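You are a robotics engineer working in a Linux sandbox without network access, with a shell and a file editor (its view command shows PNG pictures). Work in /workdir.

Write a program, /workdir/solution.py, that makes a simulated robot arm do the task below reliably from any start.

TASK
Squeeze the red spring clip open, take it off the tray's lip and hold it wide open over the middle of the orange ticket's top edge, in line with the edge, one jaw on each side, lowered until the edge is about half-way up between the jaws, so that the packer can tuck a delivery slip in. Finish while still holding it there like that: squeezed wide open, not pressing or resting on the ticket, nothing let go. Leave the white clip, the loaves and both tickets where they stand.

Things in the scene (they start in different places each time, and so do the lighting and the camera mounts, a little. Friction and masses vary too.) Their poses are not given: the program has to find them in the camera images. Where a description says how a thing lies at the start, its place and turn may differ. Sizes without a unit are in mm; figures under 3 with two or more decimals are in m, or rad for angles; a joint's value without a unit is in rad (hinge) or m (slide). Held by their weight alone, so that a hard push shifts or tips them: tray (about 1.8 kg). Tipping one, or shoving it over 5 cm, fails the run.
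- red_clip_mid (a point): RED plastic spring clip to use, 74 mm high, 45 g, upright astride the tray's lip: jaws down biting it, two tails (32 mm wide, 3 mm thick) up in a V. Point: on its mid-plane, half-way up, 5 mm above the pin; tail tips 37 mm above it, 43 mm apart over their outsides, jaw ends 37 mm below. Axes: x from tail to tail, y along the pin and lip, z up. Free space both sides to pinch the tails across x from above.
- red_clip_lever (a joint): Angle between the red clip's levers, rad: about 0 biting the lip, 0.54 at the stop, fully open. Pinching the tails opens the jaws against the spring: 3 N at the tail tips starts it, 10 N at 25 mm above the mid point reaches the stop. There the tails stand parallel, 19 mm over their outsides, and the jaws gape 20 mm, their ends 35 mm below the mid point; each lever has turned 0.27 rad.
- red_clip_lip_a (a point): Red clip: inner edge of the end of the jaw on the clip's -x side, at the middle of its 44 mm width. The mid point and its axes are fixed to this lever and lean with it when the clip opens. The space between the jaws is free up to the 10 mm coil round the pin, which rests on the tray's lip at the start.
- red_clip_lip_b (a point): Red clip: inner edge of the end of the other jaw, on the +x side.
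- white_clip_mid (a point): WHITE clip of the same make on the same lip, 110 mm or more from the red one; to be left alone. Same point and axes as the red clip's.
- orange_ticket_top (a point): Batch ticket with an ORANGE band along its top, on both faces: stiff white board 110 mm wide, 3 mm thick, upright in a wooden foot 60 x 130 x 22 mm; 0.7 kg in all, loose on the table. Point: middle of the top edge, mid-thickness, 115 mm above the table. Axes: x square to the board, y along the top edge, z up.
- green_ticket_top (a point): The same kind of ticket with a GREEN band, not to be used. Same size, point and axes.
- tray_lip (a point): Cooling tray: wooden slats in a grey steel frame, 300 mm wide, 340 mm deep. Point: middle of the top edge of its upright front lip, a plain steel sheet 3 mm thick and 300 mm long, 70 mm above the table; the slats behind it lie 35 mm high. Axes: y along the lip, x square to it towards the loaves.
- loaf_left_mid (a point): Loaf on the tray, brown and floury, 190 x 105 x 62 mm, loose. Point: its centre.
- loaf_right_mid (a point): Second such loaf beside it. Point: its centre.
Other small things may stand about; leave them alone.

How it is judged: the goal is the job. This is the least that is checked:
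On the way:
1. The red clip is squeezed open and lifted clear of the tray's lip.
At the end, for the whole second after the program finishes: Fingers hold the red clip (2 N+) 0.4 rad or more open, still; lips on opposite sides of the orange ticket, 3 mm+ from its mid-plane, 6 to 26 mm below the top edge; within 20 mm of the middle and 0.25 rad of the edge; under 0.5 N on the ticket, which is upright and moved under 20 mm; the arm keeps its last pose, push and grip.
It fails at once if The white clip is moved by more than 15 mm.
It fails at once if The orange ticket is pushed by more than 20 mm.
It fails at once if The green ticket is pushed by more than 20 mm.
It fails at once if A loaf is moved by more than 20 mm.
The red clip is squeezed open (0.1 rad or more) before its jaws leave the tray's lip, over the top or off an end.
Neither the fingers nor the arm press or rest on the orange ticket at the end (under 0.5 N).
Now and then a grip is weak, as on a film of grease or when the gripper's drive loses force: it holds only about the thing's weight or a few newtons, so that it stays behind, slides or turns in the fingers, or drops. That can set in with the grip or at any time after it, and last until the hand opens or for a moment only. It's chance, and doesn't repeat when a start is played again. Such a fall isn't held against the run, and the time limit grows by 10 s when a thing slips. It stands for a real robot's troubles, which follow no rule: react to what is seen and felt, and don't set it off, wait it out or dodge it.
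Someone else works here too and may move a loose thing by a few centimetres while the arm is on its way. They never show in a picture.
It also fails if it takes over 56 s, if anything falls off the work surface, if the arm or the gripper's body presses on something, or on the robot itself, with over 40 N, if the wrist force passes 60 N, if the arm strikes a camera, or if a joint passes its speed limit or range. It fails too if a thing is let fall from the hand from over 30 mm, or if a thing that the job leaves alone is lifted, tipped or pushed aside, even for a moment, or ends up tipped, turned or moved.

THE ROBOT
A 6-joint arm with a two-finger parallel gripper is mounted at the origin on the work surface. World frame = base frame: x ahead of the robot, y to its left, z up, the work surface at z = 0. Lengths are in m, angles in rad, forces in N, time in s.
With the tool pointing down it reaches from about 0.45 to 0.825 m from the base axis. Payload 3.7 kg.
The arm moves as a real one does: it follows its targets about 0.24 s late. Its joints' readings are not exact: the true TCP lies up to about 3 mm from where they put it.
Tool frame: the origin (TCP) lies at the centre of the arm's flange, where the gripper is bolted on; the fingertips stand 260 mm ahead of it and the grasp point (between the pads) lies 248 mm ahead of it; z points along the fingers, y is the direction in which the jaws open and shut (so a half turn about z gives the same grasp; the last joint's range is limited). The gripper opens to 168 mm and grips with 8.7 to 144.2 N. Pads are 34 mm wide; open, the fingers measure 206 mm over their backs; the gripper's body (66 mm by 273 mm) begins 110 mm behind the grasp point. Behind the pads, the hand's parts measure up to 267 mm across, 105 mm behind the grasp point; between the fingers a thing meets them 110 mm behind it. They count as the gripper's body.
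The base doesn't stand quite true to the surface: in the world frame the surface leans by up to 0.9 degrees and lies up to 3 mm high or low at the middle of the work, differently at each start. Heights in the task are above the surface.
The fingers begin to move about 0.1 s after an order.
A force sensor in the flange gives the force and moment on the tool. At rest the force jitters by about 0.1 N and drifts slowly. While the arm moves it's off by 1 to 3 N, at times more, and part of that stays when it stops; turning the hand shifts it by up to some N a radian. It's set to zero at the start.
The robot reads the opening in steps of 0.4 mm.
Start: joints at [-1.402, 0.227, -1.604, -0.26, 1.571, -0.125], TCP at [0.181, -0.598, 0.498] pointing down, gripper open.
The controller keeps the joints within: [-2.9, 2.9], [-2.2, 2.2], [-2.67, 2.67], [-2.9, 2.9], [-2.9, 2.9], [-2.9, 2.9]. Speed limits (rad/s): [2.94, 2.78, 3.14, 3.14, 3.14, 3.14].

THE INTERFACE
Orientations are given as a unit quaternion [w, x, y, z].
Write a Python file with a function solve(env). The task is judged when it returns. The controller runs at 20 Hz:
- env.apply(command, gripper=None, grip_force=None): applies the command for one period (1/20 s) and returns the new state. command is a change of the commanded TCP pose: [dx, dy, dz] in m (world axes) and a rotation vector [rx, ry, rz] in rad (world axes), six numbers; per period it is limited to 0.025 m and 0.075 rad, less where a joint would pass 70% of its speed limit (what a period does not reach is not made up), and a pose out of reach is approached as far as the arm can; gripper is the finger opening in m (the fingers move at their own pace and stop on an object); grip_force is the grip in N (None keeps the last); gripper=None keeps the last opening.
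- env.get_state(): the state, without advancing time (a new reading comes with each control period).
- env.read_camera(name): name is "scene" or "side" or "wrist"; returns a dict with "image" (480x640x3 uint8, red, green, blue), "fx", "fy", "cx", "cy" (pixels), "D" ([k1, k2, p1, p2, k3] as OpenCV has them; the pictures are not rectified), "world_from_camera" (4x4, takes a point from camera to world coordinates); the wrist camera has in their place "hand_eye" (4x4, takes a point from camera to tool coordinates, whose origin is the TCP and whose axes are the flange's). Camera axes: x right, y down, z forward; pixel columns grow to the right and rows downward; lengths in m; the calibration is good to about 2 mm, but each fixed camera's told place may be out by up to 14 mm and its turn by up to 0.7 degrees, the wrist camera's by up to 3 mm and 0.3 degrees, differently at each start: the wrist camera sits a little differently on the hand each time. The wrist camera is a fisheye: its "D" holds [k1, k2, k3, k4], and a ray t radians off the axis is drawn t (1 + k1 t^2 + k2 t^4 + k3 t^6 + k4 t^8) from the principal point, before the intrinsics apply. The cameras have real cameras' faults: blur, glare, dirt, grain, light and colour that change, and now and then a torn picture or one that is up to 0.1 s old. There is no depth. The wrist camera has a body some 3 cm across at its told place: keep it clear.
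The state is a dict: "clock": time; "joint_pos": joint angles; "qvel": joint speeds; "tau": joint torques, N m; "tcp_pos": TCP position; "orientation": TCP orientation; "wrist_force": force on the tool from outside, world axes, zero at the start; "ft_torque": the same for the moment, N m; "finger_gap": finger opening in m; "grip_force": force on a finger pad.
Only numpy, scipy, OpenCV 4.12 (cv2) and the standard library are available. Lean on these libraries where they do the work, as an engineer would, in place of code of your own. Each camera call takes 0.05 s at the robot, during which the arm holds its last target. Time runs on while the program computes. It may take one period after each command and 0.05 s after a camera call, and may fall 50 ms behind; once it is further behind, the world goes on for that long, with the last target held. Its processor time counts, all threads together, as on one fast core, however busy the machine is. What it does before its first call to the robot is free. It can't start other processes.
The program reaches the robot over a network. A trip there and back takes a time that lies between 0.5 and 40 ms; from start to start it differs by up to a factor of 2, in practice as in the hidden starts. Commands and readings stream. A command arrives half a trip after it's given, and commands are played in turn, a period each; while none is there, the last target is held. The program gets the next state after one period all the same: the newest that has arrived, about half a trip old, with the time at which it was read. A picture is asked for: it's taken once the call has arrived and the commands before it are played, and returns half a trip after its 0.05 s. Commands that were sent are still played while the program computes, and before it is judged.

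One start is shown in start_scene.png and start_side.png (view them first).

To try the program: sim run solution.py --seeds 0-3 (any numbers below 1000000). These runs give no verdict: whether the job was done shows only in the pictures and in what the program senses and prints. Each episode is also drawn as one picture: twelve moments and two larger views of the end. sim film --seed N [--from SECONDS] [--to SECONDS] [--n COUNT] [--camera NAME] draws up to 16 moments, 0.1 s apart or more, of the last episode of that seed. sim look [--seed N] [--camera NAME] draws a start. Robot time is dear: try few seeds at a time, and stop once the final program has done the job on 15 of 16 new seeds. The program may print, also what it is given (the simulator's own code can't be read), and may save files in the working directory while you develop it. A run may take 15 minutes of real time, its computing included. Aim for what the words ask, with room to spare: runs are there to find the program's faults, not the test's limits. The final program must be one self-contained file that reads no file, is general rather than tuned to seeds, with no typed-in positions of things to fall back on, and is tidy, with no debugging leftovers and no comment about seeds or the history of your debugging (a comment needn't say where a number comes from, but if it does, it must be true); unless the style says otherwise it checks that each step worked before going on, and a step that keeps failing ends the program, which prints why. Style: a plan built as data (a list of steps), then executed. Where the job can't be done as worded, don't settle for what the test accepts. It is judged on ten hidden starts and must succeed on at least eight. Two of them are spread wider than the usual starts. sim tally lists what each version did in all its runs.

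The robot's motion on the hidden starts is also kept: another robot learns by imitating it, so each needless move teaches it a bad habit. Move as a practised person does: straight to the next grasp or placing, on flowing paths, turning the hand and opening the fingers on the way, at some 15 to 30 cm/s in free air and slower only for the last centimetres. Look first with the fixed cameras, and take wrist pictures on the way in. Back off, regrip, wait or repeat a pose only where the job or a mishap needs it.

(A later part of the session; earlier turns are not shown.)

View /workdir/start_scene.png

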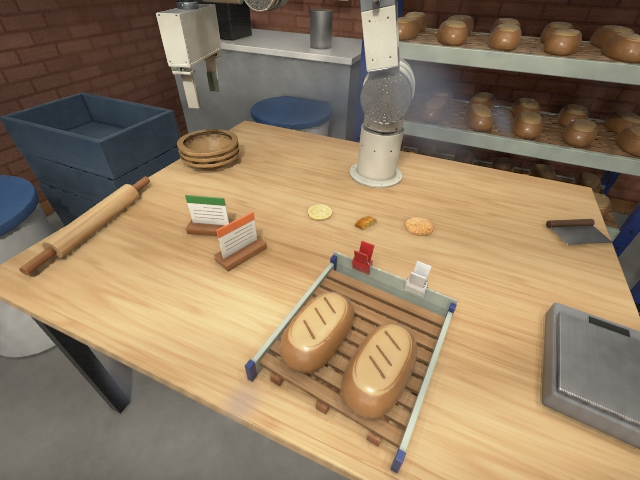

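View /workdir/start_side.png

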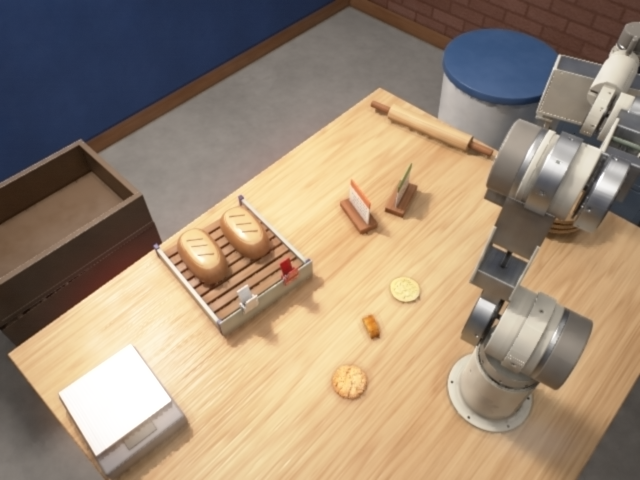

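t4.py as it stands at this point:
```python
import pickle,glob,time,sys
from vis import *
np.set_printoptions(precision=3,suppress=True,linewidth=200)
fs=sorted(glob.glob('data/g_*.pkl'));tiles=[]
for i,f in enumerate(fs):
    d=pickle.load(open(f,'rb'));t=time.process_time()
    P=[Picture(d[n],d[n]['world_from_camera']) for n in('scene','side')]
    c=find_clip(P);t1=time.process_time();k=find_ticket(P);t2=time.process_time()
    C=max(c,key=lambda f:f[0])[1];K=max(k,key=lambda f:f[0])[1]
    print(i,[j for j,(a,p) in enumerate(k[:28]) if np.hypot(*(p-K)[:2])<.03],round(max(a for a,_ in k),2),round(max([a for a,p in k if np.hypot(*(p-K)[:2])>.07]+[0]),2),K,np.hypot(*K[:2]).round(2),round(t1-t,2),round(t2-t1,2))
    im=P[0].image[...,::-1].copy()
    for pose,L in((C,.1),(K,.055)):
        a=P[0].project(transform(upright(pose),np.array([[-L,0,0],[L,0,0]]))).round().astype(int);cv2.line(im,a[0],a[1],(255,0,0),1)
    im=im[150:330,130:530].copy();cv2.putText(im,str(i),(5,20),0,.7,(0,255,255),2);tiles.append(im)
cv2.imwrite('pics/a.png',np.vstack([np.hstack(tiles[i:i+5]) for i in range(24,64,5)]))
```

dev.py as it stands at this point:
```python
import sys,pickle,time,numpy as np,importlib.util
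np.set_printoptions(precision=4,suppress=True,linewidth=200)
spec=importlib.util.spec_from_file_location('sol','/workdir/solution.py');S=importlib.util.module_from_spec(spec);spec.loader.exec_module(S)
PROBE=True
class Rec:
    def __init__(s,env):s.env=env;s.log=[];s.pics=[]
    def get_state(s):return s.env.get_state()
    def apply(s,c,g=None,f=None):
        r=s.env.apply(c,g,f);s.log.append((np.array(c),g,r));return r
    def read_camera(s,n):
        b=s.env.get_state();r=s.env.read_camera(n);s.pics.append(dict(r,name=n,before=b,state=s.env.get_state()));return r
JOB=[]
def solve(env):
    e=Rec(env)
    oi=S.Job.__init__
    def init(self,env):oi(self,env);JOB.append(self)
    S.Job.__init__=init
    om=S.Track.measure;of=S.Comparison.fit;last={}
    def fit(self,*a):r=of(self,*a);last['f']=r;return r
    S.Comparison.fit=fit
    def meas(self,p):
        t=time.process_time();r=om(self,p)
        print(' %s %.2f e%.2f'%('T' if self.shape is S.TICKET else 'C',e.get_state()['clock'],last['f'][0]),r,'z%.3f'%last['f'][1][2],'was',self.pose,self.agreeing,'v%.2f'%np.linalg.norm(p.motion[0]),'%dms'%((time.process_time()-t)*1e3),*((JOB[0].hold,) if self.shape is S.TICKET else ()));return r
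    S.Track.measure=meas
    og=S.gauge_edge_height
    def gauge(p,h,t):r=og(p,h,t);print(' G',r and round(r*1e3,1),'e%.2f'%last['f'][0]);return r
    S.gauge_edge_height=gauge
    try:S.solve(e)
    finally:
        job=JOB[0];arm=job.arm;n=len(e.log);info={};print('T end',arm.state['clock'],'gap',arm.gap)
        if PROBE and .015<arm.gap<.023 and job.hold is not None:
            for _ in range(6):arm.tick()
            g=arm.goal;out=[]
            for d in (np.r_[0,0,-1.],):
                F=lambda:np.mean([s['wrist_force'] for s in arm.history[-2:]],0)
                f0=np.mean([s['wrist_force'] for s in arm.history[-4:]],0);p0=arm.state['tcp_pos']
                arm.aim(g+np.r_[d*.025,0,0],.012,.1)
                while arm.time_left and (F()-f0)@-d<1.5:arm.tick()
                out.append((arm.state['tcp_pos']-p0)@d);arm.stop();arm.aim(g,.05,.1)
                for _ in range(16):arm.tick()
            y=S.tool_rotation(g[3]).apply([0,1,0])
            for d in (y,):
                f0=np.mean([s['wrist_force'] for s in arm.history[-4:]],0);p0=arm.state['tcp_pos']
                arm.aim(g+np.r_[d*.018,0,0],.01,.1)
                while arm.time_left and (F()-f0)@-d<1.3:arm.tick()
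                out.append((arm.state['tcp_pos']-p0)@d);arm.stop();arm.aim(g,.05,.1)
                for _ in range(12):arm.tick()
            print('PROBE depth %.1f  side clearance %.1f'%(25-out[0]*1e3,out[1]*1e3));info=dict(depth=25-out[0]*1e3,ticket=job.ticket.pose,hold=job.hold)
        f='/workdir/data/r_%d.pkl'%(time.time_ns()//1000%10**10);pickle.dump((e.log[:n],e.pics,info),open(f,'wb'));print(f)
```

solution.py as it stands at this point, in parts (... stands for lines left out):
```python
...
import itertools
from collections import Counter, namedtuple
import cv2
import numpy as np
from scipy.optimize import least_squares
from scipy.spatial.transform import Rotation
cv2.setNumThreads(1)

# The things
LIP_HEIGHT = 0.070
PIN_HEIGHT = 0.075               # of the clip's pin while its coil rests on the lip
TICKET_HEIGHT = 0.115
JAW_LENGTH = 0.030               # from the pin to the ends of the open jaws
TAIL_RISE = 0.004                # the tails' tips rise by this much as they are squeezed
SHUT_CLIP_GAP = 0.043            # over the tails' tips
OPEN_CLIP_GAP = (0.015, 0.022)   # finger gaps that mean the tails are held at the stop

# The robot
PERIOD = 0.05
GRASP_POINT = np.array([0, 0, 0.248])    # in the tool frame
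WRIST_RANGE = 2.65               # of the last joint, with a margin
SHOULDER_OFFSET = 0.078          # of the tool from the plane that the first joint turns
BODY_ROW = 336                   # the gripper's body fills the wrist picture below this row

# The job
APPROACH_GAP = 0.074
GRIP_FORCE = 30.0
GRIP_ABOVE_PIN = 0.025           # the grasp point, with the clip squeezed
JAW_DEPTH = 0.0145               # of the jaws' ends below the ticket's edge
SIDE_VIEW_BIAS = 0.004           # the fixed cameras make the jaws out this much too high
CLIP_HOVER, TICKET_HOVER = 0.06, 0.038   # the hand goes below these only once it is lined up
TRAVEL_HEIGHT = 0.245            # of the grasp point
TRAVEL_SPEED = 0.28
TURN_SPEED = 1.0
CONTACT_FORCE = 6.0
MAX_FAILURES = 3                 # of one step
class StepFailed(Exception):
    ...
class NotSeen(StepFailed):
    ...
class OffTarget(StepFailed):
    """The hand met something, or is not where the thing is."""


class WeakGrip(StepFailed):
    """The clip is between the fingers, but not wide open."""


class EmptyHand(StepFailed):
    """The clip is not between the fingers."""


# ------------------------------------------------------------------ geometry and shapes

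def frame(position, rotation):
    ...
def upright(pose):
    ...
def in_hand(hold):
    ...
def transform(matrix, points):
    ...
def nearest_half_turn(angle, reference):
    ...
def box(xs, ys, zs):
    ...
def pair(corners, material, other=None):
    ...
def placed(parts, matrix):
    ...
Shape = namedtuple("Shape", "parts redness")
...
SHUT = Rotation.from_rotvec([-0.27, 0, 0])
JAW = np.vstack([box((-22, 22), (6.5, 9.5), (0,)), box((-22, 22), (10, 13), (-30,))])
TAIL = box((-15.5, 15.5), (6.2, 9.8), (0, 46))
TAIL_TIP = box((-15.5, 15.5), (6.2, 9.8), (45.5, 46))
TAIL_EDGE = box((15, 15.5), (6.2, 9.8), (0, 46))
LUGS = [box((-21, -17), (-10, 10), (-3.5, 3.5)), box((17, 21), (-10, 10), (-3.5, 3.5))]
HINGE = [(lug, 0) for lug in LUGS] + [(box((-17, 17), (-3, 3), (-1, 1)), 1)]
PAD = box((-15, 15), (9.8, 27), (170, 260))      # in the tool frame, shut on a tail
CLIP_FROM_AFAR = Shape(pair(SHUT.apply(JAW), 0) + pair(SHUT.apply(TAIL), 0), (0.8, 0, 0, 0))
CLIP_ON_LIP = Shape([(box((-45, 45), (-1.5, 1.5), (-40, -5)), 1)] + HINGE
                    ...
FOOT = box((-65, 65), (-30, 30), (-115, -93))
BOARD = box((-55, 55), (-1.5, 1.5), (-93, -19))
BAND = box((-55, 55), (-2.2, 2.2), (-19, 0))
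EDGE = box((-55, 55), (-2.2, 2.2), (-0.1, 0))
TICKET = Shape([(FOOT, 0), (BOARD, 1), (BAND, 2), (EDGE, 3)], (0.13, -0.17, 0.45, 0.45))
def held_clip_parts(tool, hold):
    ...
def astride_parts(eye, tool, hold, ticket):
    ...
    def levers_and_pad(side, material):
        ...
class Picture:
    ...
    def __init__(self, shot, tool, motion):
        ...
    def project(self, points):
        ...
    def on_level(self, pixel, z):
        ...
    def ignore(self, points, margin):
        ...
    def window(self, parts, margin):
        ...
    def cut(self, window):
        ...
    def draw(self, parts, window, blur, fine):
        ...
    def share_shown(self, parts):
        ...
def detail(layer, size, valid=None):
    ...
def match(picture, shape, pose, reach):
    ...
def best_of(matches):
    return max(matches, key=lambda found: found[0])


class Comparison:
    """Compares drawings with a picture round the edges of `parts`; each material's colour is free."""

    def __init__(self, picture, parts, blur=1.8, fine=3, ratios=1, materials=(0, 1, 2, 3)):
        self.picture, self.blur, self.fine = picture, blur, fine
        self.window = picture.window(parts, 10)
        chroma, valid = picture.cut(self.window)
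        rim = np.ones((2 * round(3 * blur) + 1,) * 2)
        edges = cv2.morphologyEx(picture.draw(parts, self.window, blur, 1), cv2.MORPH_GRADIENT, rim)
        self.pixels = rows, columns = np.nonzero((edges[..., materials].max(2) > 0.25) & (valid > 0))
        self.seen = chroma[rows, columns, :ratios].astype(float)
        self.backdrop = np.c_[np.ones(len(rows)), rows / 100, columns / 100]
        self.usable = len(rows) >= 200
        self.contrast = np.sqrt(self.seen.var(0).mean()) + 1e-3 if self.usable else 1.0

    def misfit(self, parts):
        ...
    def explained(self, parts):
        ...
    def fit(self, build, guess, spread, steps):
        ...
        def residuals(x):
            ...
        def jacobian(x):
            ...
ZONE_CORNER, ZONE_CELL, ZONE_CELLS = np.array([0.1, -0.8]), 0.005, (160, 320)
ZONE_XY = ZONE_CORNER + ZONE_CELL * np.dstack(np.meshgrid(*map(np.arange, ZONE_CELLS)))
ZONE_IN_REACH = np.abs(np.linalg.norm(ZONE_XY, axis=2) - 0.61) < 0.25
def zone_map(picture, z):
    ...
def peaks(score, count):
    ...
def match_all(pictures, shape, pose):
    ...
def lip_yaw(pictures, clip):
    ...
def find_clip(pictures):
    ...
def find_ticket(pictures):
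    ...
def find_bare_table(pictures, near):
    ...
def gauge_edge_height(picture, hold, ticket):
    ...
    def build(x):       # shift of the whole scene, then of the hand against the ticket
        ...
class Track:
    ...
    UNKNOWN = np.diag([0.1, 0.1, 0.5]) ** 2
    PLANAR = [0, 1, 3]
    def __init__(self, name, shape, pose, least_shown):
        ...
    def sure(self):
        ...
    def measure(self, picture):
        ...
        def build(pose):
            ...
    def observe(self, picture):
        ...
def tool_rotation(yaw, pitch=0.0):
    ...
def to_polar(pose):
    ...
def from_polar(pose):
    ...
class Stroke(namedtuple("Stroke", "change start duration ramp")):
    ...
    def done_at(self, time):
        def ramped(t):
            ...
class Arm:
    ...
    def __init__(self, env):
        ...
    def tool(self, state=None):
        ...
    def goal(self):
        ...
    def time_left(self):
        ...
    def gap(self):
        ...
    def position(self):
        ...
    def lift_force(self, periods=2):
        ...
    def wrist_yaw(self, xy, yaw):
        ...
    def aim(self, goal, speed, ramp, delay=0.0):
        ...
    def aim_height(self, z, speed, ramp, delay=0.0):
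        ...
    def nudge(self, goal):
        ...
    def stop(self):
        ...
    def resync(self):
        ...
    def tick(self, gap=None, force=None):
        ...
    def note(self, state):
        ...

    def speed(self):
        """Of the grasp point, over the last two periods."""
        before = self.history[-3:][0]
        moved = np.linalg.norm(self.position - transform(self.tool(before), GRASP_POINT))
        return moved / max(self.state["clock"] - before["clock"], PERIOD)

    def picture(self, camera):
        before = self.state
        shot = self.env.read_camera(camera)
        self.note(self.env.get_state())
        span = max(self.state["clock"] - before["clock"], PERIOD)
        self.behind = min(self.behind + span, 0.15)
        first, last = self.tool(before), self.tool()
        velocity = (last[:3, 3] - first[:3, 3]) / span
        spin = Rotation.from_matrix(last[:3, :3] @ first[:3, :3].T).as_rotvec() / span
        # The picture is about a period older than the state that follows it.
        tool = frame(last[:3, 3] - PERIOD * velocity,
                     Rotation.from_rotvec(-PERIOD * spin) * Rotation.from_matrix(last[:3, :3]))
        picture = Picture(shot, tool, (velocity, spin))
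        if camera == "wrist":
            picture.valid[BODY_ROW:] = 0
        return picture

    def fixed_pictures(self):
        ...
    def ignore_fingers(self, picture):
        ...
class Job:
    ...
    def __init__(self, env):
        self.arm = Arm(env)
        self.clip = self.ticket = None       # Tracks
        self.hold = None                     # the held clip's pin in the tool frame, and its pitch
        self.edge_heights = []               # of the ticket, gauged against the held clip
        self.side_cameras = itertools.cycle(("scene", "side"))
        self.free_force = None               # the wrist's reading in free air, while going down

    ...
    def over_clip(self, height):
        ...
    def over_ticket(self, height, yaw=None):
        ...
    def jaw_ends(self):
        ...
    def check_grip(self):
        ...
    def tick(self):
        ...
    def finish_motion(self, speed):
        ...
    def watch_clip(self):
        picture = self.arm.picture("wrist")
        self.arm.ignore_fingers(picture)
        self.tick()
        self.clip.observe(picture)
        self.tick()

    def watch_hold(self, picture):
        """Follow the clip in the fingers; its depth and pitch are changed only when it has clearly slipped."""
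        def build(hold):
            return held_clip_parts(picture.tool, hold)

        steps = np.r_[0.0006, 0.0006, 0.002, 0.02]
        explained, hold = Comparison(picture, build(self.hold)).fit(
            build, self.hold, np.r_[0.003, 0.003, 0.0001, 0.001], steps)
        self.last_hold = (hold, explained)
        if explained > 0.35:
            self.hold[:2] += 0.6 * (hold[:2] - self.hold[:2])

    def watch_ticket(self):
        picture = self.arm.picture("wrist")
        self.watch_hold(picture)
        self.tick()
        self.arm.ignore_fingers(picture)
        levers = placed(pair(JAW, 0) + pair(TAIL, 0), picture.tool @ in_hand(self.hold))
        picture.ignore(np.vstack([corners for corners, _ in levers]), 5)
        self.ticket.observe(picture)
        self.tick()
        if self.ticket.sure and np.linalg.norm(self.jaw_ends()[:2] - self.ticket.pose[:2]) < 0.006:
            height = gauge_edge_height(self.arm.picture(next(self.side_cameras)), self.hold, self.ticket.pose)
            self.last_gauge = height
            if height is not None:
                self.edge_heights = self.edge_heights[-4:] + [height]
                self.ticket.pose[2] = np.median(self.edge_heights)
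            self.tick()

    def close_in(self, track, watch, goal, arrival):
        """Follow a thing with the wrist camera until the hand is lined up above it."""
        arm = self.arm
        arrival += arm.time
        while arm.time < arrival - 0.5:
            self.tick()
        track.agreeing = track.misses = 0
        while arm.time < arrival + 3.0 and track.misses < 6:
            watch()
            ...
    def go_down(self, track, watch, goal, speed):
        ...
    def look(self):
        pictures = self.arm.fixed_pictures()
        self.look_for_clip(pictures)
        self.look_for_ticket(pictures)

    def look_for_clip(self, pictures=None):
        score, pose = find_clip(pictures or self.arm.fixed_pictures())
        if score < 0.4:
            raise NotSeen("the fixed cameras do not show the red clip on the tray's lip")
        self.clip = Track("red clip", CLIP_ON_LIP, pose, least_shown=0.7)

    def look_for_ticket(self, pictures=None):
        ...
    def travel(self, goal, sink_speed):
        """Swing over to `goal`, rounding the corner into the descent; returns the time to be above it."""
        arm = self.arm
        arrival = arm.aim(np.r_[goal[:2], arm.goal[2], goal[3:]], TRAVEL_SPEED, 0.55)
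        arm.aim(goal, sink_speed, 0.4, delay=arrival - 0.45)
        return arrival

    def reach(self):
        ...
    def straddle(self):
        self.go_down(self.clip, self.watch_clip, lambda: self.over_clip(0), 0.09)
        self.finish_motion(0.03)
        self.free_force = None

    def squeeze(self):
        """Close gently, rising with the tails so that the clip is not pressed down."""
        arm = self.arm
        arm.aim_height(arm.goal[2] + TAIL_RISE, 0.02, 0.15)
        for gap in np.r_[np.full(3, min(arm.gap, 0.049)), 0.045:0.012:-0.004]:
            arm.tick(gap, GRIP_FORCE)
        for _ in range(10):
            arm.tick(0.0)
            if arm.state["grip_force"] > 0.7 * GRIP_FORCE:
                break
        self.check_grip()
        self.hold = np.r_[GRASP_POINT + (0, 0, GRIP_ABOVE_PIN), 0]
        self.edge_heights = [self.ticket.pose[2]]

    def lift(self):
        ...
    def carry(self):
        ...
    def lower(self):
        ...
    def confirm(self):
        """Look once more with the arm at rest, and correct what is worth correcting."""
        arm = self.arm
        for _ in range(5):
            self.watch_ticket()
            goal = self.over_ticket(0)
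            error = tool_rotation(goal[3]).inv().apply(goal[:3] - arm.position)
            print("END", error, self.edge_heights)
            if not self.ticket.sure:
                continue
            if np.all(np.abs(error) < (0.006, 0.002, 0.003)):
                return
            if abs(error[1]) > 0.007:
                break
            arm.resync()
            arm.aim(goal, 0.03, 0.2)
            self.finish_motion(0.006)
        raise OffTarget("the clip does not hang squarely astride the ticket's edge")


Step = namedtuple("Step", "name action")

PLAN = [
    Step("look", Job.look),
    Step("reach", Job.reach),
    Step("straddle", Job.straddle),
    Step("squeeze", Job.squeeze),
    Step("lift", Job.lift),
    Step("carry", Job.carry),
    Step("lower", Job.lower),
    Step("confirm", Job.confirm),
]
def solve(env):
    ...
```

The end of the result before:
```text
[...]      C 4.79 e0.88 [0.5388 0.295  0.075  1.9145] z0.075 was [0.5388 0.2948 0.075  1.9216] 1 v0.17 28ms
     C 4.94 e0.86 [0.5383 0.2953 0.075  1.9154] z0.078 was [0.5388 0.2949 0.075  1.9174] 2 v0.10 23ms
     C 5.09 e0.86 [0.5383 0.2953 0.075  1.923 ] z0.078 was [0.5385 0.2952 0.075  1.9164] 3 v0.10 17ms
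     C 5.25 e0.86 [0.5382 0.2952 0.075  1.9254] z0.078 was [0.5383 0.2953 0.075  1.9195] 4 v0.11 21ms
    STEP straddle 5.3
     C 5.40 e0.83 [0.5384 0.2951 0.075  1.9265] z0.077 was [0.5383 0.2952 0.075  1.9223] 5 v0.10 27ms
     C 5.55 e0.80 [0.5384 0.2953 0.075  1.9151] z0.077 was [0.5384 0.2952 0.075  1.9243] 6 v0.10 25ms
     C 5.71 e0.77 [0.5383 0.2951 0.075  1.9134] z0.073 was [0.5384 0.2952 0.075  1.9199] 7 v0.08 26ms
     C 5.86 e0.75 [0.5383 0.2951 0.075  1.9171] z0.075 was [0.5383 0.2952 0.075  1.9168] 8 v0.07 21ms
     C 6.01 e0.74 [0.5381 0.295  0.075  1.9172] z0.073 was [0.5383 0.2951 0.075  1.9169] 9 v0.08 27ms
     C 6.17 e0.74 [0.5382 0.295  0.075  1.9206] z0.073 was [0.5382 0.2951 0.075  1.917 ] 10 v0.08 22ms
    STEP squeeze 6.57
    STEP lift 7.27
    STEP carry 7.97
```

```bash
cd /workdir; cat > off3.py <<'E'
import pickle,re,sys,time
from solution import *
np.set_printoptions(precision=1,suppress=True,linewidth=220)
class E:
    def __init__(s,c):s.c=c;s.st=c['before']
    def get_state(s):return s.st
    def read_camera(s,n):s.st=s.c['state'];return s.c
def getp(c):return Arm(E(c)).picture(c['name'])
if __name__=='__main__':
  tiles=[]
  for f in re.findall(r'(\S+pkl)',open('out3.txt').read()):
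    log,pics,info=pickle.load(open(f,'rb'));L=[s for _,_,s in log];i=next(i for i,s in enumerate(L) if s['grip_force']>21)
    print('fz',np.array([s['wrist_force'][2] for s in L[i-10:i+4]]),'gap',np.array([s['finger_gap']*1e3 for s in L[i-10:i-4]]),'dz',np.array([(s['tcp_pos'][2]-L[i]['tcp_pos'][2])*1e3 for s in L[i-14:i+2:2]]))
    W=[c for c in pics if c['name']=='wrist' and c['state']['clock']>L[i]['clock']]
    for c in (W[0],W[2],W[-1]):
        p=getp(c);b=lambda h:held_clip_parts(p.tool,h);h0=np.r_[0,0,.273,0];st=np.r_[.0006,.0006,.002,.02];C=Comparison(p,b(h0))
        e,h=C.fit(b,h0,np.r_[.003,.003,.0001,.001],st);e2,h2=C.fit(b,h0,np.r_[.005,.003,.01,.2],st)
        print('   %.2f %.2f'%(C.explained(b(h0)),e),h*1e3,'%.2f'%e2,h2*1e3)
    im=cv2.remap(c['image'],*Picture._maps[(c['fx'],*c['D'])],1)[210:340,200:350,::-1];im=cv2.resize(im,None,fx=3,fy=3,interpolation=cv2.INTER_CUBIC)
    for k,m in b(h):cv2.polylines(im,[cv2.convexHull(((p.project(k)-(200,210)+.5)*3-.5).round().astype(np.int32))],True,(255,255,0),1)
    tiles.append(im)
  cv2.imwrite('pics/a.png',np.vstack([np.hstack(tiles[:4]),np.hstack(tiles[4:])]))
  t=np.array([s['clock'] for s in L]);P=np.array([s['tcp_pos'] for s in L]);print((np.linalg.norm(np.diff(P,axis=0),axis=1)/np.diff(t)*100).round().astype(int))
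E
OMP_NUM_THREADS=1 python3 off3.py
```

View /workdir/pics/a.png

```text
fz [ 0.3  0.4  0.3  0.1  2.2  3.   3.6  6.6 10.2 13.   7.2  7.4  7.   6.5] gap [64.4 57.1 49.9 44.6 40.  35.8] dz [-3.6 -3.8 -3.9 -3.9 -3.6 -1.9 -0.6  0. ]
   0.68 0.68 [ -0.   -0.  273.   -0.7] 0.70 [ -1.5  -0.3 276.9 -64.7]
   0.75 0.75 [  0.    0.2 273.1  -1. ] 0.78 [ -1.4  -0.2 277.  -47.9]
   0.77 0.78 [  0.4   0.3 273.1  -0.7] 0.79 [ -0.5  -0.  275.9 -28.1]
fz [ 0.3  0.6  0.7  0.2  2.8  3.7  3.6  6.5  8.5 12.3  5.2  6.2  6.3  6.1] gap [64.4 57.1 49.9 44.6 40.  35.8] dz [-3.7 -3.9 -3.9 -3.9 -3.7 -1.9 -0.7  0. ]
   0.66 0.67 [ -0.6   0.  273.1  -0. ] 0.68 [ -1.8  -0.3 276.6  -8.5]
   0.67 0.71 [ -0.5   0.5 273.   -0.2] 0.72 [ -1.4   0.3 276.3 -27.3]
   0.66 0.69 [ -0.3   0.5 273.    0.3] 0.69 [ -0.3   0.5 273.3  13.8]
fz [ 0.5  0.2  0.5  0.1  0.9  2.5  3.8  7.4  9.6 14.3  5.9  6.1  5.8  5.3] gap [64.4 57.1 49.9 44.6 40.  35.8] dz [-3.6 -3.8 -3.8 -3.9 -3.6 -1.9 -0.7  0. ]
   0.76 0.78 [ -0.6  -0.3 272.9  -0.6] 0.80 [  0.5   0.1 269.4 -16.1]
   0.77 0.78 [ -0.5  -0.1 272.9  -0. ] 0.79 [  0.9   0.5 268.5   0.8]
   0.77 0.78 [ -0.2   0.2 272.9   0. ] 0.79 [  0.8   0.5 269.4   3.4]
fz [-0.1 -0.1 -0.3 -0.1  0.8  0.9  1.3  3.2  6.5  2.3  3.8  3.9  4.4  4.9] gap [64.4 57.1 49.9 44.6 40.  35.8] dz [-3.3 -3.4 -3.4 -3.4 -3.1 -1.3 -0.2  0. ]
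   0.24 0.71 [ -1.9  -2.9 273.    0.1] 0.71 [ -1.1  -2.7 270.7  35.4]
   0.22 0.66 [ -1.5  -2.9 273.    0.2] 0.65 [ -1.5  -2.8 272.7  11.5]
   0.22 0.59 [ -1.6  -2.7 273.    0.4] 0.59 [ -2.1  -2.9 274.   -1.7]
fz [0.6 0.8 1.1 0.4 2.3 4.3 3.9 5.9 9.2 4.5 5.3 5.9 5.8 5.5] gap [64.4 57.1 49.9 44.6 40.  35.8] dz [-3.  -3.1 -3.2 -3.2 -3.  -1.3 -0.   0. ]
   0.33 0.74 [ -0.9  -2.7 272.9  -0.2] 0.75 [  0.3  -2.2 268.7  -4.4]
   0.40 0.75 [ -0.6  -2.2 272.9  -0.2] 0.76 [  0.3  -1.8 270.   -9.9]
   0.39 0.75 [ -0.4  -2.1 272.9   0.3] 0.75 [  0.5  -1.9 270.3  23.1]
fz [ 0.   0.2  0.3 -0.5  1.2  3.9  3.2  4.9  7.7 11.7  6.6  6.9  6.2  5.9] gap [64.4 57.1 49.9 44.6 40.  35.8] dz [-3.5 -3.8 -3.8 -3.9 -3.7 -1.9 -0.6  0. ]
   0.66 0.66 [  0.2  -0.1 273.   -0.3] 0.67 [ -0.9  -0.3 275.9 -38.3]
   0.76 0.76 [  0.2   0.  273.   -0.5] 0.76 [ -0.4  -0.1 274.6 -38.2]
   0.68 0.68 [  0.4   0.  273.1  -0.5] 0.69 [ -0.6  -0.2 275.9 -39.6]
fz [0.4 0.4 0.4 0.2 1.  3.4 3.2 6.6 8.7 3.6 4.9 4.9 4.6 4.9] gap [64.4 57.1 49.9 44.6 40.  35.8] dz [-3.3 -3.5 -3.5 -3.5 -3.2 -1.5 -0.3  0. ]
   0.49 0.72 [ -1.4   1.5 273.   -0.6] 0.73 [ -2.    1.4 274.7 -50.4]
   0.43 0.78 [ -1.2   2.1 273.   -0.4] 0.79 [ -1.2   2.2 273.1 -46.5]
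   0.41 0.77 [ -1.3   2.1 273.   -0.3] 0.78 [ -0.5   2.4 270.6 -27.4]
fz [ 0.8  1.   0.9 -0.1  0.9  4.6  4.8  7.4 10.8 13.7  6.1  6.4  5.8  5.6] gap [65.5 58.3 51.1 45.  40.4 36.2] dz [-3.6 -3.9 -3.9 -3.9 -3.7 -1.9 -0.8  0. ]
   0.48 0.60 [ -1.3  -1.5 273.1  -0.3] 0.62 [ -3.4  -1.9 280.8 -61.5]
   0.55 0.63 [ -0.8  -1.2 273.1  -0. ] 0.64 [ -2.   -1.6 278.  -13.9]
   0.58 0.67 [ -0.6  -1.1 273.1   0.3] 0.68 [ -1.4  -1.5 276.5   1.7]
[ 0  0  1  2  5 10 15 19 22 25 26 28 29 29 29 30 30 30 30 30 30 30 29 29 29 29 29 29 29 29 29 29 29 29 28 28 28 28 28 28 28 28 28 28 28 28 27 27 27 27 27 27 27 27 27 27 27 27 26 26 26 26 26 26 26 25 21 18 17 14 12  9 10
 10 11 11 11 10 11  9  9  8  8  7  8  8  8  7  8  7  7  7  7  6  4  2  1  0  0  0  0  0  0  1  2  2  1  1  1  1  0  0  0  0  0  2  7 11 15 17 18 19 19 20 20 20 20 19 19 17 16 15 16 17 19 21 23 24 25 25 26 26 26 27 27 27
 27 28 28 28 28 28 28 29 29 29 29 29 28 20 19 20 20 20 18 16 12  7  6  7  6  6  5  4  3  4  4  4  4  3  3  4  4  4  4  4  4  2  1  1  0  0  0  0]
```

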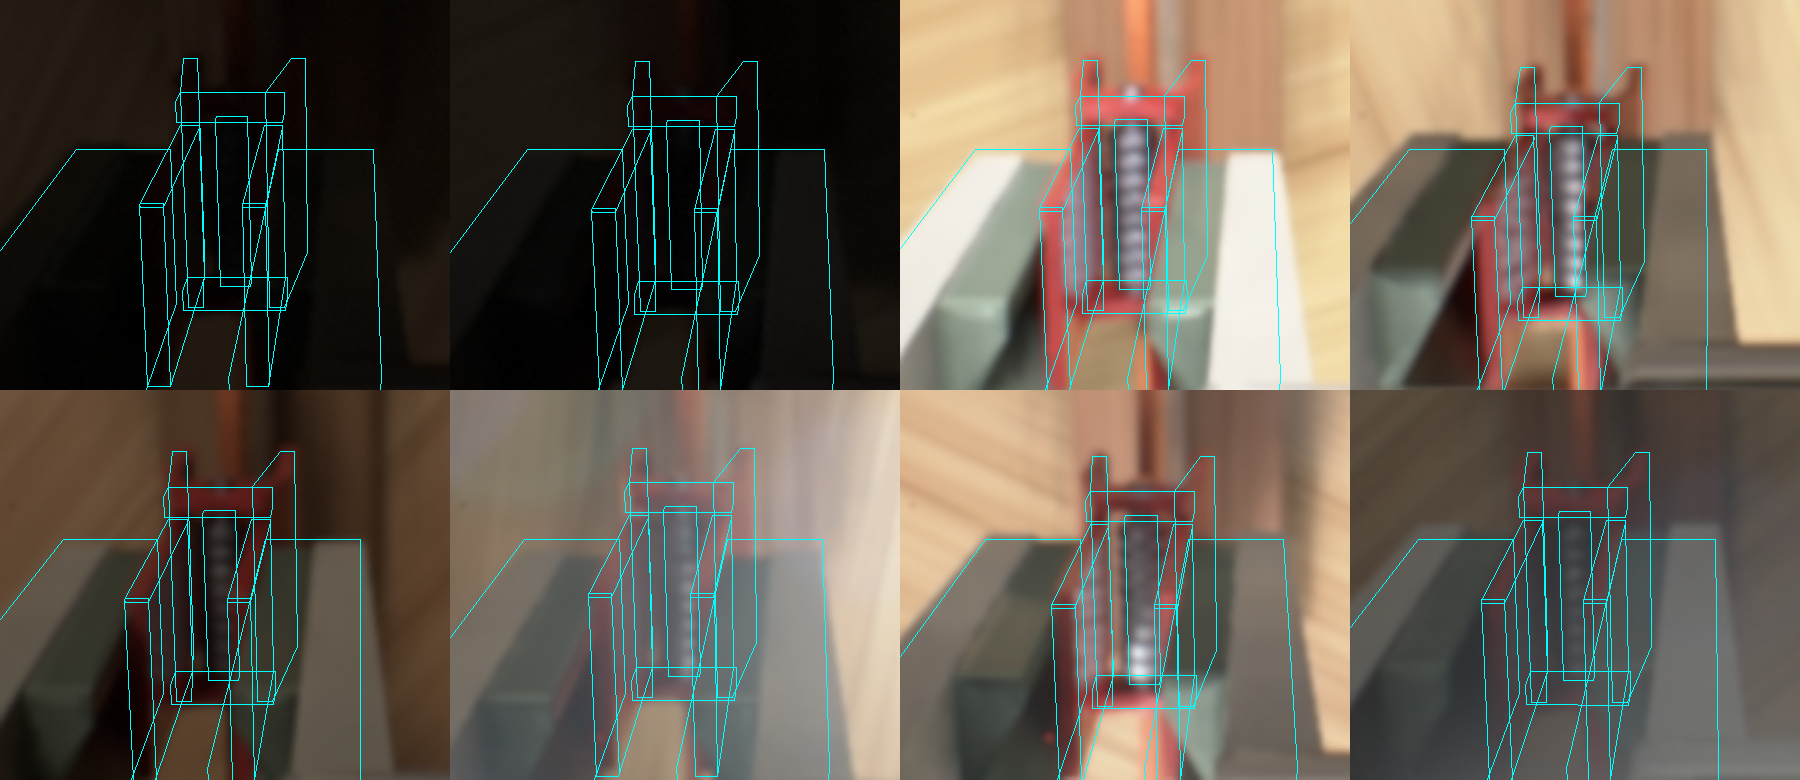

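```bash
cd /workdir; python3 - <<'E'
s=open('solution.py').read()
def rep(a,b):
    global s
    assert s.count(a)==1,(s.count(a),a);s=s.replace(a,b)
rep("TAIL_RISE = 0.004 ","TAIL_RISE = 0.0045")
rep("SIDE_VIEW_BIAS = 0.004 ","SIDE_VIEW_BIAS = 0.003 ")
rep("SHUT_CLIP_GAP = 0.043            # over the tails' tips\n","SHUT_CLIP_GAP = 0.043            # over the tails' tips, unsqueezed\n")
rep('''class EmptyHand(''','''class Slipping(StepFailed):
    """The clip keeps moving in the fingers."""


class EmptyHand(''')
a=s.index("    def watch_hold(");b=s.index("    def watch_ticket(")
s=s[:a]+'''    def watch_hold(self, picture):
        """Follow the clip in the fingers. Its depth and pitch show poorly, so only a clear slip changes them."""
        def build(hold):
            return held_clip_parts(picture.tool, hold)

        steps = np.r_[0.0006, 0.0006, 0.002, 0.02]
        explained, hold = Comparison(picture, build(self.hold)).fit(
            build, self.hold, np.r_[0.003, 0.003, 0.0001, 0.001], steps)
        if explained > 0.55 and abs(hold[0] - self.hold[0]) < 0.003:
            self.hold[:2] += (0.5 if self.hold_seen else 1.0) * (hold[:2] - self.hold[:2])
            self.hold_seen, self.slip_seen = True, None
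            return
        self.tick()
        guesses = [np.r_[0.03 * np.sin(pitch), hold[1], GRASP_POINT[2] + depth, pitch]
                   for depth in np.arange(0.017, 0.054, 0.005) for pitch in np.arange(-0.45, 0.46, 0.15)]
        comparison = Comparison(picture, build(guesses[0]) + build(guesses[-1]), fine=1, everywhere=True)
        guess = max(guesses, key=lambda g: comparison.explained(build(g)))
        self.tick()
        better, slipped = Comparison(picture, build(guess)).fit(build, guess, np.r_[0.008, 0.003, 0.01, 0.2], steps)
        change = np.abs(slipped - self.hold)
        if better < max(0.5, explained + 0.05) or np.all(change < (0.005, 1, 0.007, 0.12)):
            if explained > 0.4:
                self.hold[1] += 0.5 * (hold[1] - self.hold[1])
            self.slip_seen = None
        elif self.slip_seen is None:         # one picture may be torn
            self.slip_seen = slipped
        else:
            self.hold, self.slip_seen, self.slips = slipped, None, self.slips + 1
            self.edge_heights = [self.ticket.pose[2]]
            if self.slips > 1:
                raise Slipping("the clip keeps sliding in the fingers")

'''+s[b:]
rep("ratios=1, materials=(0, 1, 2, 3)):","ratios=1, materials=(0, 1, 2, 3), everywhere=False):")
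rep("np.nonzero((edges[..., materials].max(2) > 0.25) & (valid > 0))","np.nonzero(((edges[..., materials].max(2) > 0.25) | everywhere) & (valid > 0))")
rep('''        self.edge_heights = []               #''','''        self.hold_seen = False               # by the wrist camera, since the squeeze
        self.slip_seen, self.slips = None, 0
        self.seated_height = None            # the clip's apparent height when it sat right down on the lip
        self.edge_heights = []               #''')
rep('''        self.clip.observe(picture)
''','''        self.clip.observe(picture)
        if self.seated_height is not None and self.clip.heights:     # left behind, it may bite higher up
            self.clip.pose[2] = PIN_HEIGHT + np.clip(np.median(self.clip.heights) - self.seated_height, 0, 0.025)
''')
rep('''        self.finish_motion(0.03)
        self.free_force = None
''','''        self.finish_motion(0.03)
        if self.seated_height is None:
            self.seated_height = np.median(self.clip.heights)
''')
rep('''        arm.aim_height(arm.goal[2] + TAIL_RISE, 0.02, 0.15)
''','''        self.hold = None
        arm.aim_height(arm.goal[2] + TAIL_RISE, 0.02, 0.15)
''')
rep('''        self.edge_heights = [self.ticket.pose[2]]

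    def lift''','''        self.hold_seen, self.slip_seen, self.slips = False, None, 0
        self.edge_heights = [self.ticket.pose[2]]

    def lift''')
rep('''        if score < 0.4:
''','''        if score < 0.4 or (self.clip and np.linalg.norm(pose[:2] - self.clip.pose[:2]) > 0.1):
''')
rep('''            print("END", error, self.edge_heights)
            if not self.ticket.sure:
''','''            if not self.ticket.sure or self.slip_seen is not None:
''')
rep("            self.last_gauge = height\n","")
rep('''        arm.aim(goal, sink_speed, 0.4, delay=arrival - 0.45)
''','''        arm.aim(goal, sink_speed, 0.4, delay=arrival - 0.45)
''')
s=s[:s.index("\nStep = namedtuple")]+'''    # Steps that put a mishap right

    def halt(self):
        self.arm.stop()
        self.arm.settle()

    def back_off(self):
        """Straight up, clear of everything on the table."""
        arm = self.arm
        arm.stop()
        arm.aim_height(TRAVEL_HEIGHT - 0.03, 0.25, 0.15)
        arm.settle()

    def let_go(self):
        self.hold = None
        self.arm.stop()
        self.arm.tick(APPROACH_GAP)
        self.arm.settle()

    def support_clip(self):
        """Unless the clip is astride the lip or the ticket, stand it on a bare patch of the table."""
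        arm, jaws = self.arm, self.jaw_ends()
        for track, top in ((self.clip, LIP_HEIGHT), (self.ticket, self.ticket.pose[2])):
            if np.linalg.norm(jaws[:2] - track.pose[:2]) < 0.015 and jaws[2] < top - 0.006:
                return
        if jaws[2] > 0.02:
            spot = find_bare_table(self.first_pictures, jaws[:2])
            arm.aim_height(max(arm.goal[2], TRAVEL_HEIGHT - 0.03), 0.15, 0.4)
            arm.settle()
            arrival = arm.aim(np.r_[spot, arm.goal[2], arm.wrist_yaw(spot, arm.goal[3]), 0], 0.2, 0.55)
            arm.aim_height(0.11, 0.15, 0.5, delay=arrival - 0.2)
            arm.settle()
        free = arm.lift_force(4)
        arm.aim_height(JAW_LENGTH + GRIP_ABOVE_PIN - TAIL_RISE - 0.003, 0.04, 0.3)
        while arm.time_left or arm.speed() > 0.01:
            arm.tick()
            if arm.gap < OPEN_CLIP_GAP[0]:
                raise EmptyHand("the clip fell on the way to the table")
            if arm.lift_force() - free > CONTACT_FORCE:
                height = arm.position[2]
                arm.stop()
                arm.aim_height(height, 0.3, PERIOD)
                break
        arm.settle()

    def loosen(self):
        """Open just clear of the tails, so that the fingers keep the clip from toppling."""
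        self.hold = None
        for _ in range(8):
            self.arm.tick(SHUT_CLIP_GAP + 0.008)


# ------------------------------------------------------------------ the plan

# A step's remedies say, for each way it can fail, which steps to run and where to rejoin the plan.
# A step that fails in a way for which it has no remedy is tried again.
Step = namedtuple("Step", "action remedies", defaults=({},))
Remedy = namedtuple("Remedy", "steps rejoin")

FETCH_AGAIN = Remedy([Step(Job.let_go), Step(Job.back_off), Step(Job.look_for_clip)], Job.reach)
REGRIP = Remedy([Step(Job.halt), Step(Job.support_clip, {EmptyHand: FETCH_AGAIN}), Step(Job.loosen)], Job.squeeze)
RECHECK_GRIP = Remedy([Step(Job.halt), Step(Job.check_grip, {WeakGrip: REGRIP, EmptyHand: FETCH_AGAIN})], Job.lift)
WHILE_HOLDING = {WeakGrip: RECHECK_GRIP, Slipping: REGRIP, EmptyHand: FETCH_AGAIN}
LINE_UP_AGAIN = Remedy([Step(Job.back_off)], Job.carry)

PLAN = [
    Step(Job.look),
    Step(Job.reach, {NotSeen: Remedy([Step(Job.look_for_clip)], Job.reach)}),
    Step(Job.straddle, {OffTarget: Remedy([Step(Job.back_off)], Job.reach)}),
    Step(Job.squeeze, {WeakGrip: Remedy([Step(Job.loosen)], Job.squeeze), EmptyHand: FETCH_AGAIN}),
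    Step(Job.lift, WHILE_HOLDING),
    Step(Job.carry, {NotSeen: Remedy([Step(Job.back_off), Step(Job.look_for_ticket)], Job.carry), **WHILE_HOLDING}),
    Step(Job.lower, {OffTarget: LINE_UP_AGAIN, **WHILE_HOLDING}),
    Step(Job.confirm, {OffTarget: LINE_UP_AGAIN, **WHILE_HOLDING}),
]


def solve(env):
    job, queue, failures = Job(env), list(PLAN), Counter()
    while queue:
        step = queue.pop(0)
        name = step.action.__name__
        job.free_force = None
        try:
            step.action(job)
        except StepFailed as failure:
            failures[name] += 1
            print(f"{name} failed: {failure}")
            if failures[name] >= MAX_FAILURES:
                job.halt()
                print(f"Giving up: {name} has failed {MAX_FAILURES} times.")
                return
            remedy = step.remedies.get(type(failure))
            if remedy is None:
                queue.insert(0, step)
            else:
                queue = remedy.steps + PLAN[[s.action for s in PLAN].index(remedy.rejoin):]
    print("Holding the red clip wide open astride the orange ticket's edge.")
'''
rep('''        pictures = self.arm.fixed_pictures()
        self.look_for_clip(pictures)
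        self.look_for_ticket(pictures)
''','''        self.first_pictures = self.arm.fixed_pictures()
        self.look_for_ticket(self.first_pictures)
        self.look_for_clip(self.first_pictures)
''')
rep('''        self.clip = self.ticket = None ''','''        self.first_pictures = None           # from the fixed cameras, with the arm out of the way
        self.clip = self.ticket = None ''')
rep('''    def picture(self, camera):''','''    def settle(self):
        """Run the strokes out and let the arm come nearly to rest."""
        while self.time_left:
            self.tick()
        for waited in range(20):
            self.tick()
            if waited >= 3 and self.speed() < 0.02:
                return

    def picture(self, camera):''')
rep("        arm.aim_height(arm.goal[2] + TAIL_RISE, 0.02, 0.15)","        arm.aim_height(arm.goal[2] + TAIL_RISE, 0.025, 0.17)")
open('solution.py','w').write(s)

d=open('dev.py').read()
d=d.replace("for d in (y,):","for d in (y,-y):").replace("side clearance %.1f'%(25-out[0]*1e3,out[1]*1e3)","side clearance %.1f %.1f'%(25-out[0]*1e3,out[1]*1e3,out[2]*1e3)").replace("PROBE=True","PROBE=True\nFAULT=None\n#CFG")
d=d.replace("        r=s.env.apply(c,g,f);","        if FAULT:c,g,f=FAULT(s,c,g,f)\n        r=s.env.apply(c,g,f);")
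d=d.replace("    try:S.solve(e)","""    e.step=None;e.since=0;e.seen=[]
    def trace(fr,ev,arg):
        pass
    class Q(S.Step):
        @property
        def action(self):
            a=self[0]
            if sys._getframe(1).f_code.co_name=='solve' and 'name = ' in open(S.__file__).read().split('\\n')[sys._getframe(1).f_lineno-1]:
                e.step=a.__name__;e.since=len(e.log);e.seen.append(e.step);print('STEP',e.step,round(e.get_state()['clock'],2))
            return a
    def conv(L):
        for i,st in enumerate(L):
            if type(st) is not Q:
                L[i]=Q(*st)
                for r in st.remedies.values():conv(r.steps)
    conv(S.PLAN)
    try:S.solve(e)""").replace("        job=JOB[0];arm=job.arm;","        e.step='probe';job=JOB[0];arm=job.arm;")
open('dev.py','w').write(d)
E
cat > mk.py <<'E'
import sys
F={
'plain':'',
# fingers let the clip go at the start of the lift, then close on nothing
'behind':'''
def FAULT(s,c,g,f):
    if s.step=='lift' and s.seen.count('lift')==1:
        k=len(s.log)-s.since;s.fake=True
        if k==3:g=.05
        if k==10:g=0.
    return c,g,f
_a=Rec.apply
def ap(s,c,g=None,f=None):
    r=_a(s,c,g,f)
    return dict(r,finger_gap=min(r['finger_gap'],.019)) if s.step=='lift' else r
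Rec.apply=ap
_g=Rec.get_state
Rec.get_state=lambda s:dict(_g(s),finger_gap=.019) if getattr(s,'step',0)=='lift' else _g(s)
''',
# drive gives way in the carry until the hand is opened
'weak':'''
def FAULT(s,c,g,f):
    if s.step=='carry' and s.seen.count('carry')==1 and len(s.log)-s.since==14:g=.039
    return c,g,f
''',
'weaklow':'''
def FAULT(s,c,g,f):
    if s.step=='confirm' and s.seen.count('confirm')==1 and len(s.log)-s.since==0:g=.039
    if s.step=='confirm' and s.seen.count('confirm')==1 and len(s.log)-s.since==1:
        for _ in range(3):s.env.apply(np.zeros(6))
    return c,g,f
''',
# both things lie some cm from where they were first seen
'moved':'''
_fc,_ft=S.find_clip,S.find_ticket;N=[0,0];rng=np.random.default_rng()
def off(f,i):
    def g(p):
        s,q=f(p);N[i]+=1
        if N[i]==1:
            a=rng.uniform(0,6.28);d=np.r_[.045*np.cos(a),.045*np.sin(a),0,rng.uniform(-.25,.25)];q=q+d;print('offset',d)
        return s,q
    return g
S.find_clip,S.find_ticket=off(_fc,0),off(_ft,1)
''',
# the clip sits lower and turned in the fingers than the program believes
'slid':'''
_oc=S.Job.over_clip
S.Job.over_clip=lambda self,h:_oc(self,h)+(np.r_[0,0,.014,0,.25] if h==0 else 0)
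''',
}
open('f_%s.py'%sys.argv[1],'w').write(open('dev.py').read().replace('#CFG',F[sys.argv[1]]))
E
show(){ grep -E "^seed.*(ran|:)|peaks|PROBE|failed|Giv|Error|offset|Trace|line " | grep -v drawn; }
for p in "behind 29" "weak 30" "weaklow 31" "slid 32"; do set -- $p; python3 mk.py $1; echo == $1; sim run f_$1.py --seeds $2 > o_$1.txt; show < o_$1.txt; grep STEP o_$1.txt | tr -d '\n' | sed 's/ *STEP//g'; echo; done
```

```text
== behind
seed 29: stopped at 0.00 s: the program stopped with an error, or used up its computing time (0.0 s)
  peaks (forces smoothed over 0.04 s; joint_speed as a share of its limit): {'wrist_N': 0.0, 'joint_speed': 0.0}
    Traceback (most recent call last):
      File "/workdir/f_behind.py", line 13, in <module>
    NameError: name 'Rec' is not defined

== weak
seed 30: ran (30.66 s, 0.58 s of it while the program computed)
  peaks (forces smoothed over 0.04 s; joint_speed as a share of its limit): {'wrist_N': 16.01, 'joint_speed': 0.47}
    carry failed: the clip is not wide open: the fingers are 27 mm apart
    check_grip failed: the clip is not wide open: the fingers are 39 mm apart
    PROBE depth 15.4  side clearance 9.1 6.5
 look 0.0 reach 0.42 straddle 4.47 squeeze 5.79 lift 6.49 carry 7.2 halt 8.1 check_grip 8.6 halt 8.6 support_clip 8.8 loosen 16.45 squeeze 16.85 lift 17.55 carry 18.46 lower 22.0 confirm 23.63
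== weaklow
seed 31: ran (24.84 s, 0.85 s of it while the program computed)
  peaks (forces smoothed over 0.04 s; joint_speed as a share of its limit): {'wrist_N': 11.75, 'joint_speed': 0.23}
    confirm failed: the clip is not wide open: the fingers are 35 mm apart
    check_grip failed: the clip is not wide open: the fingers are 39 mm apart
    PROBE depth 14.9  side clearance 8.2 7.9
 look 0.0 reach 0.46 straddle 4.72 squeeze 5.99 lift 6.69 carry 7.42 lower 10.79 confirm 12.36 halt 12.67 check_grip 12.87 halt 12.87 support_clip 13.07 loosen 13.07 squeeze 13.47 lift 14.17 carry 14.59 lower 16.22 confirm 17.74
== slid
seed 32: ran (19.42 s, 0.64 s of it while the program computed)
  peaks (forces smoothed over 0.04 s; joint_speed as a share of its limit): {'wrist_N': 12.37, 'joint_speed': 0.36}
    PROBE depth 14.8  side clearance 8.2 8.3
 look 0.0 reach 0.43 straddle 5.6 squeeze 6.71 lift 7.41 carry 8.1 lower 10.69 confirm 12.27
```

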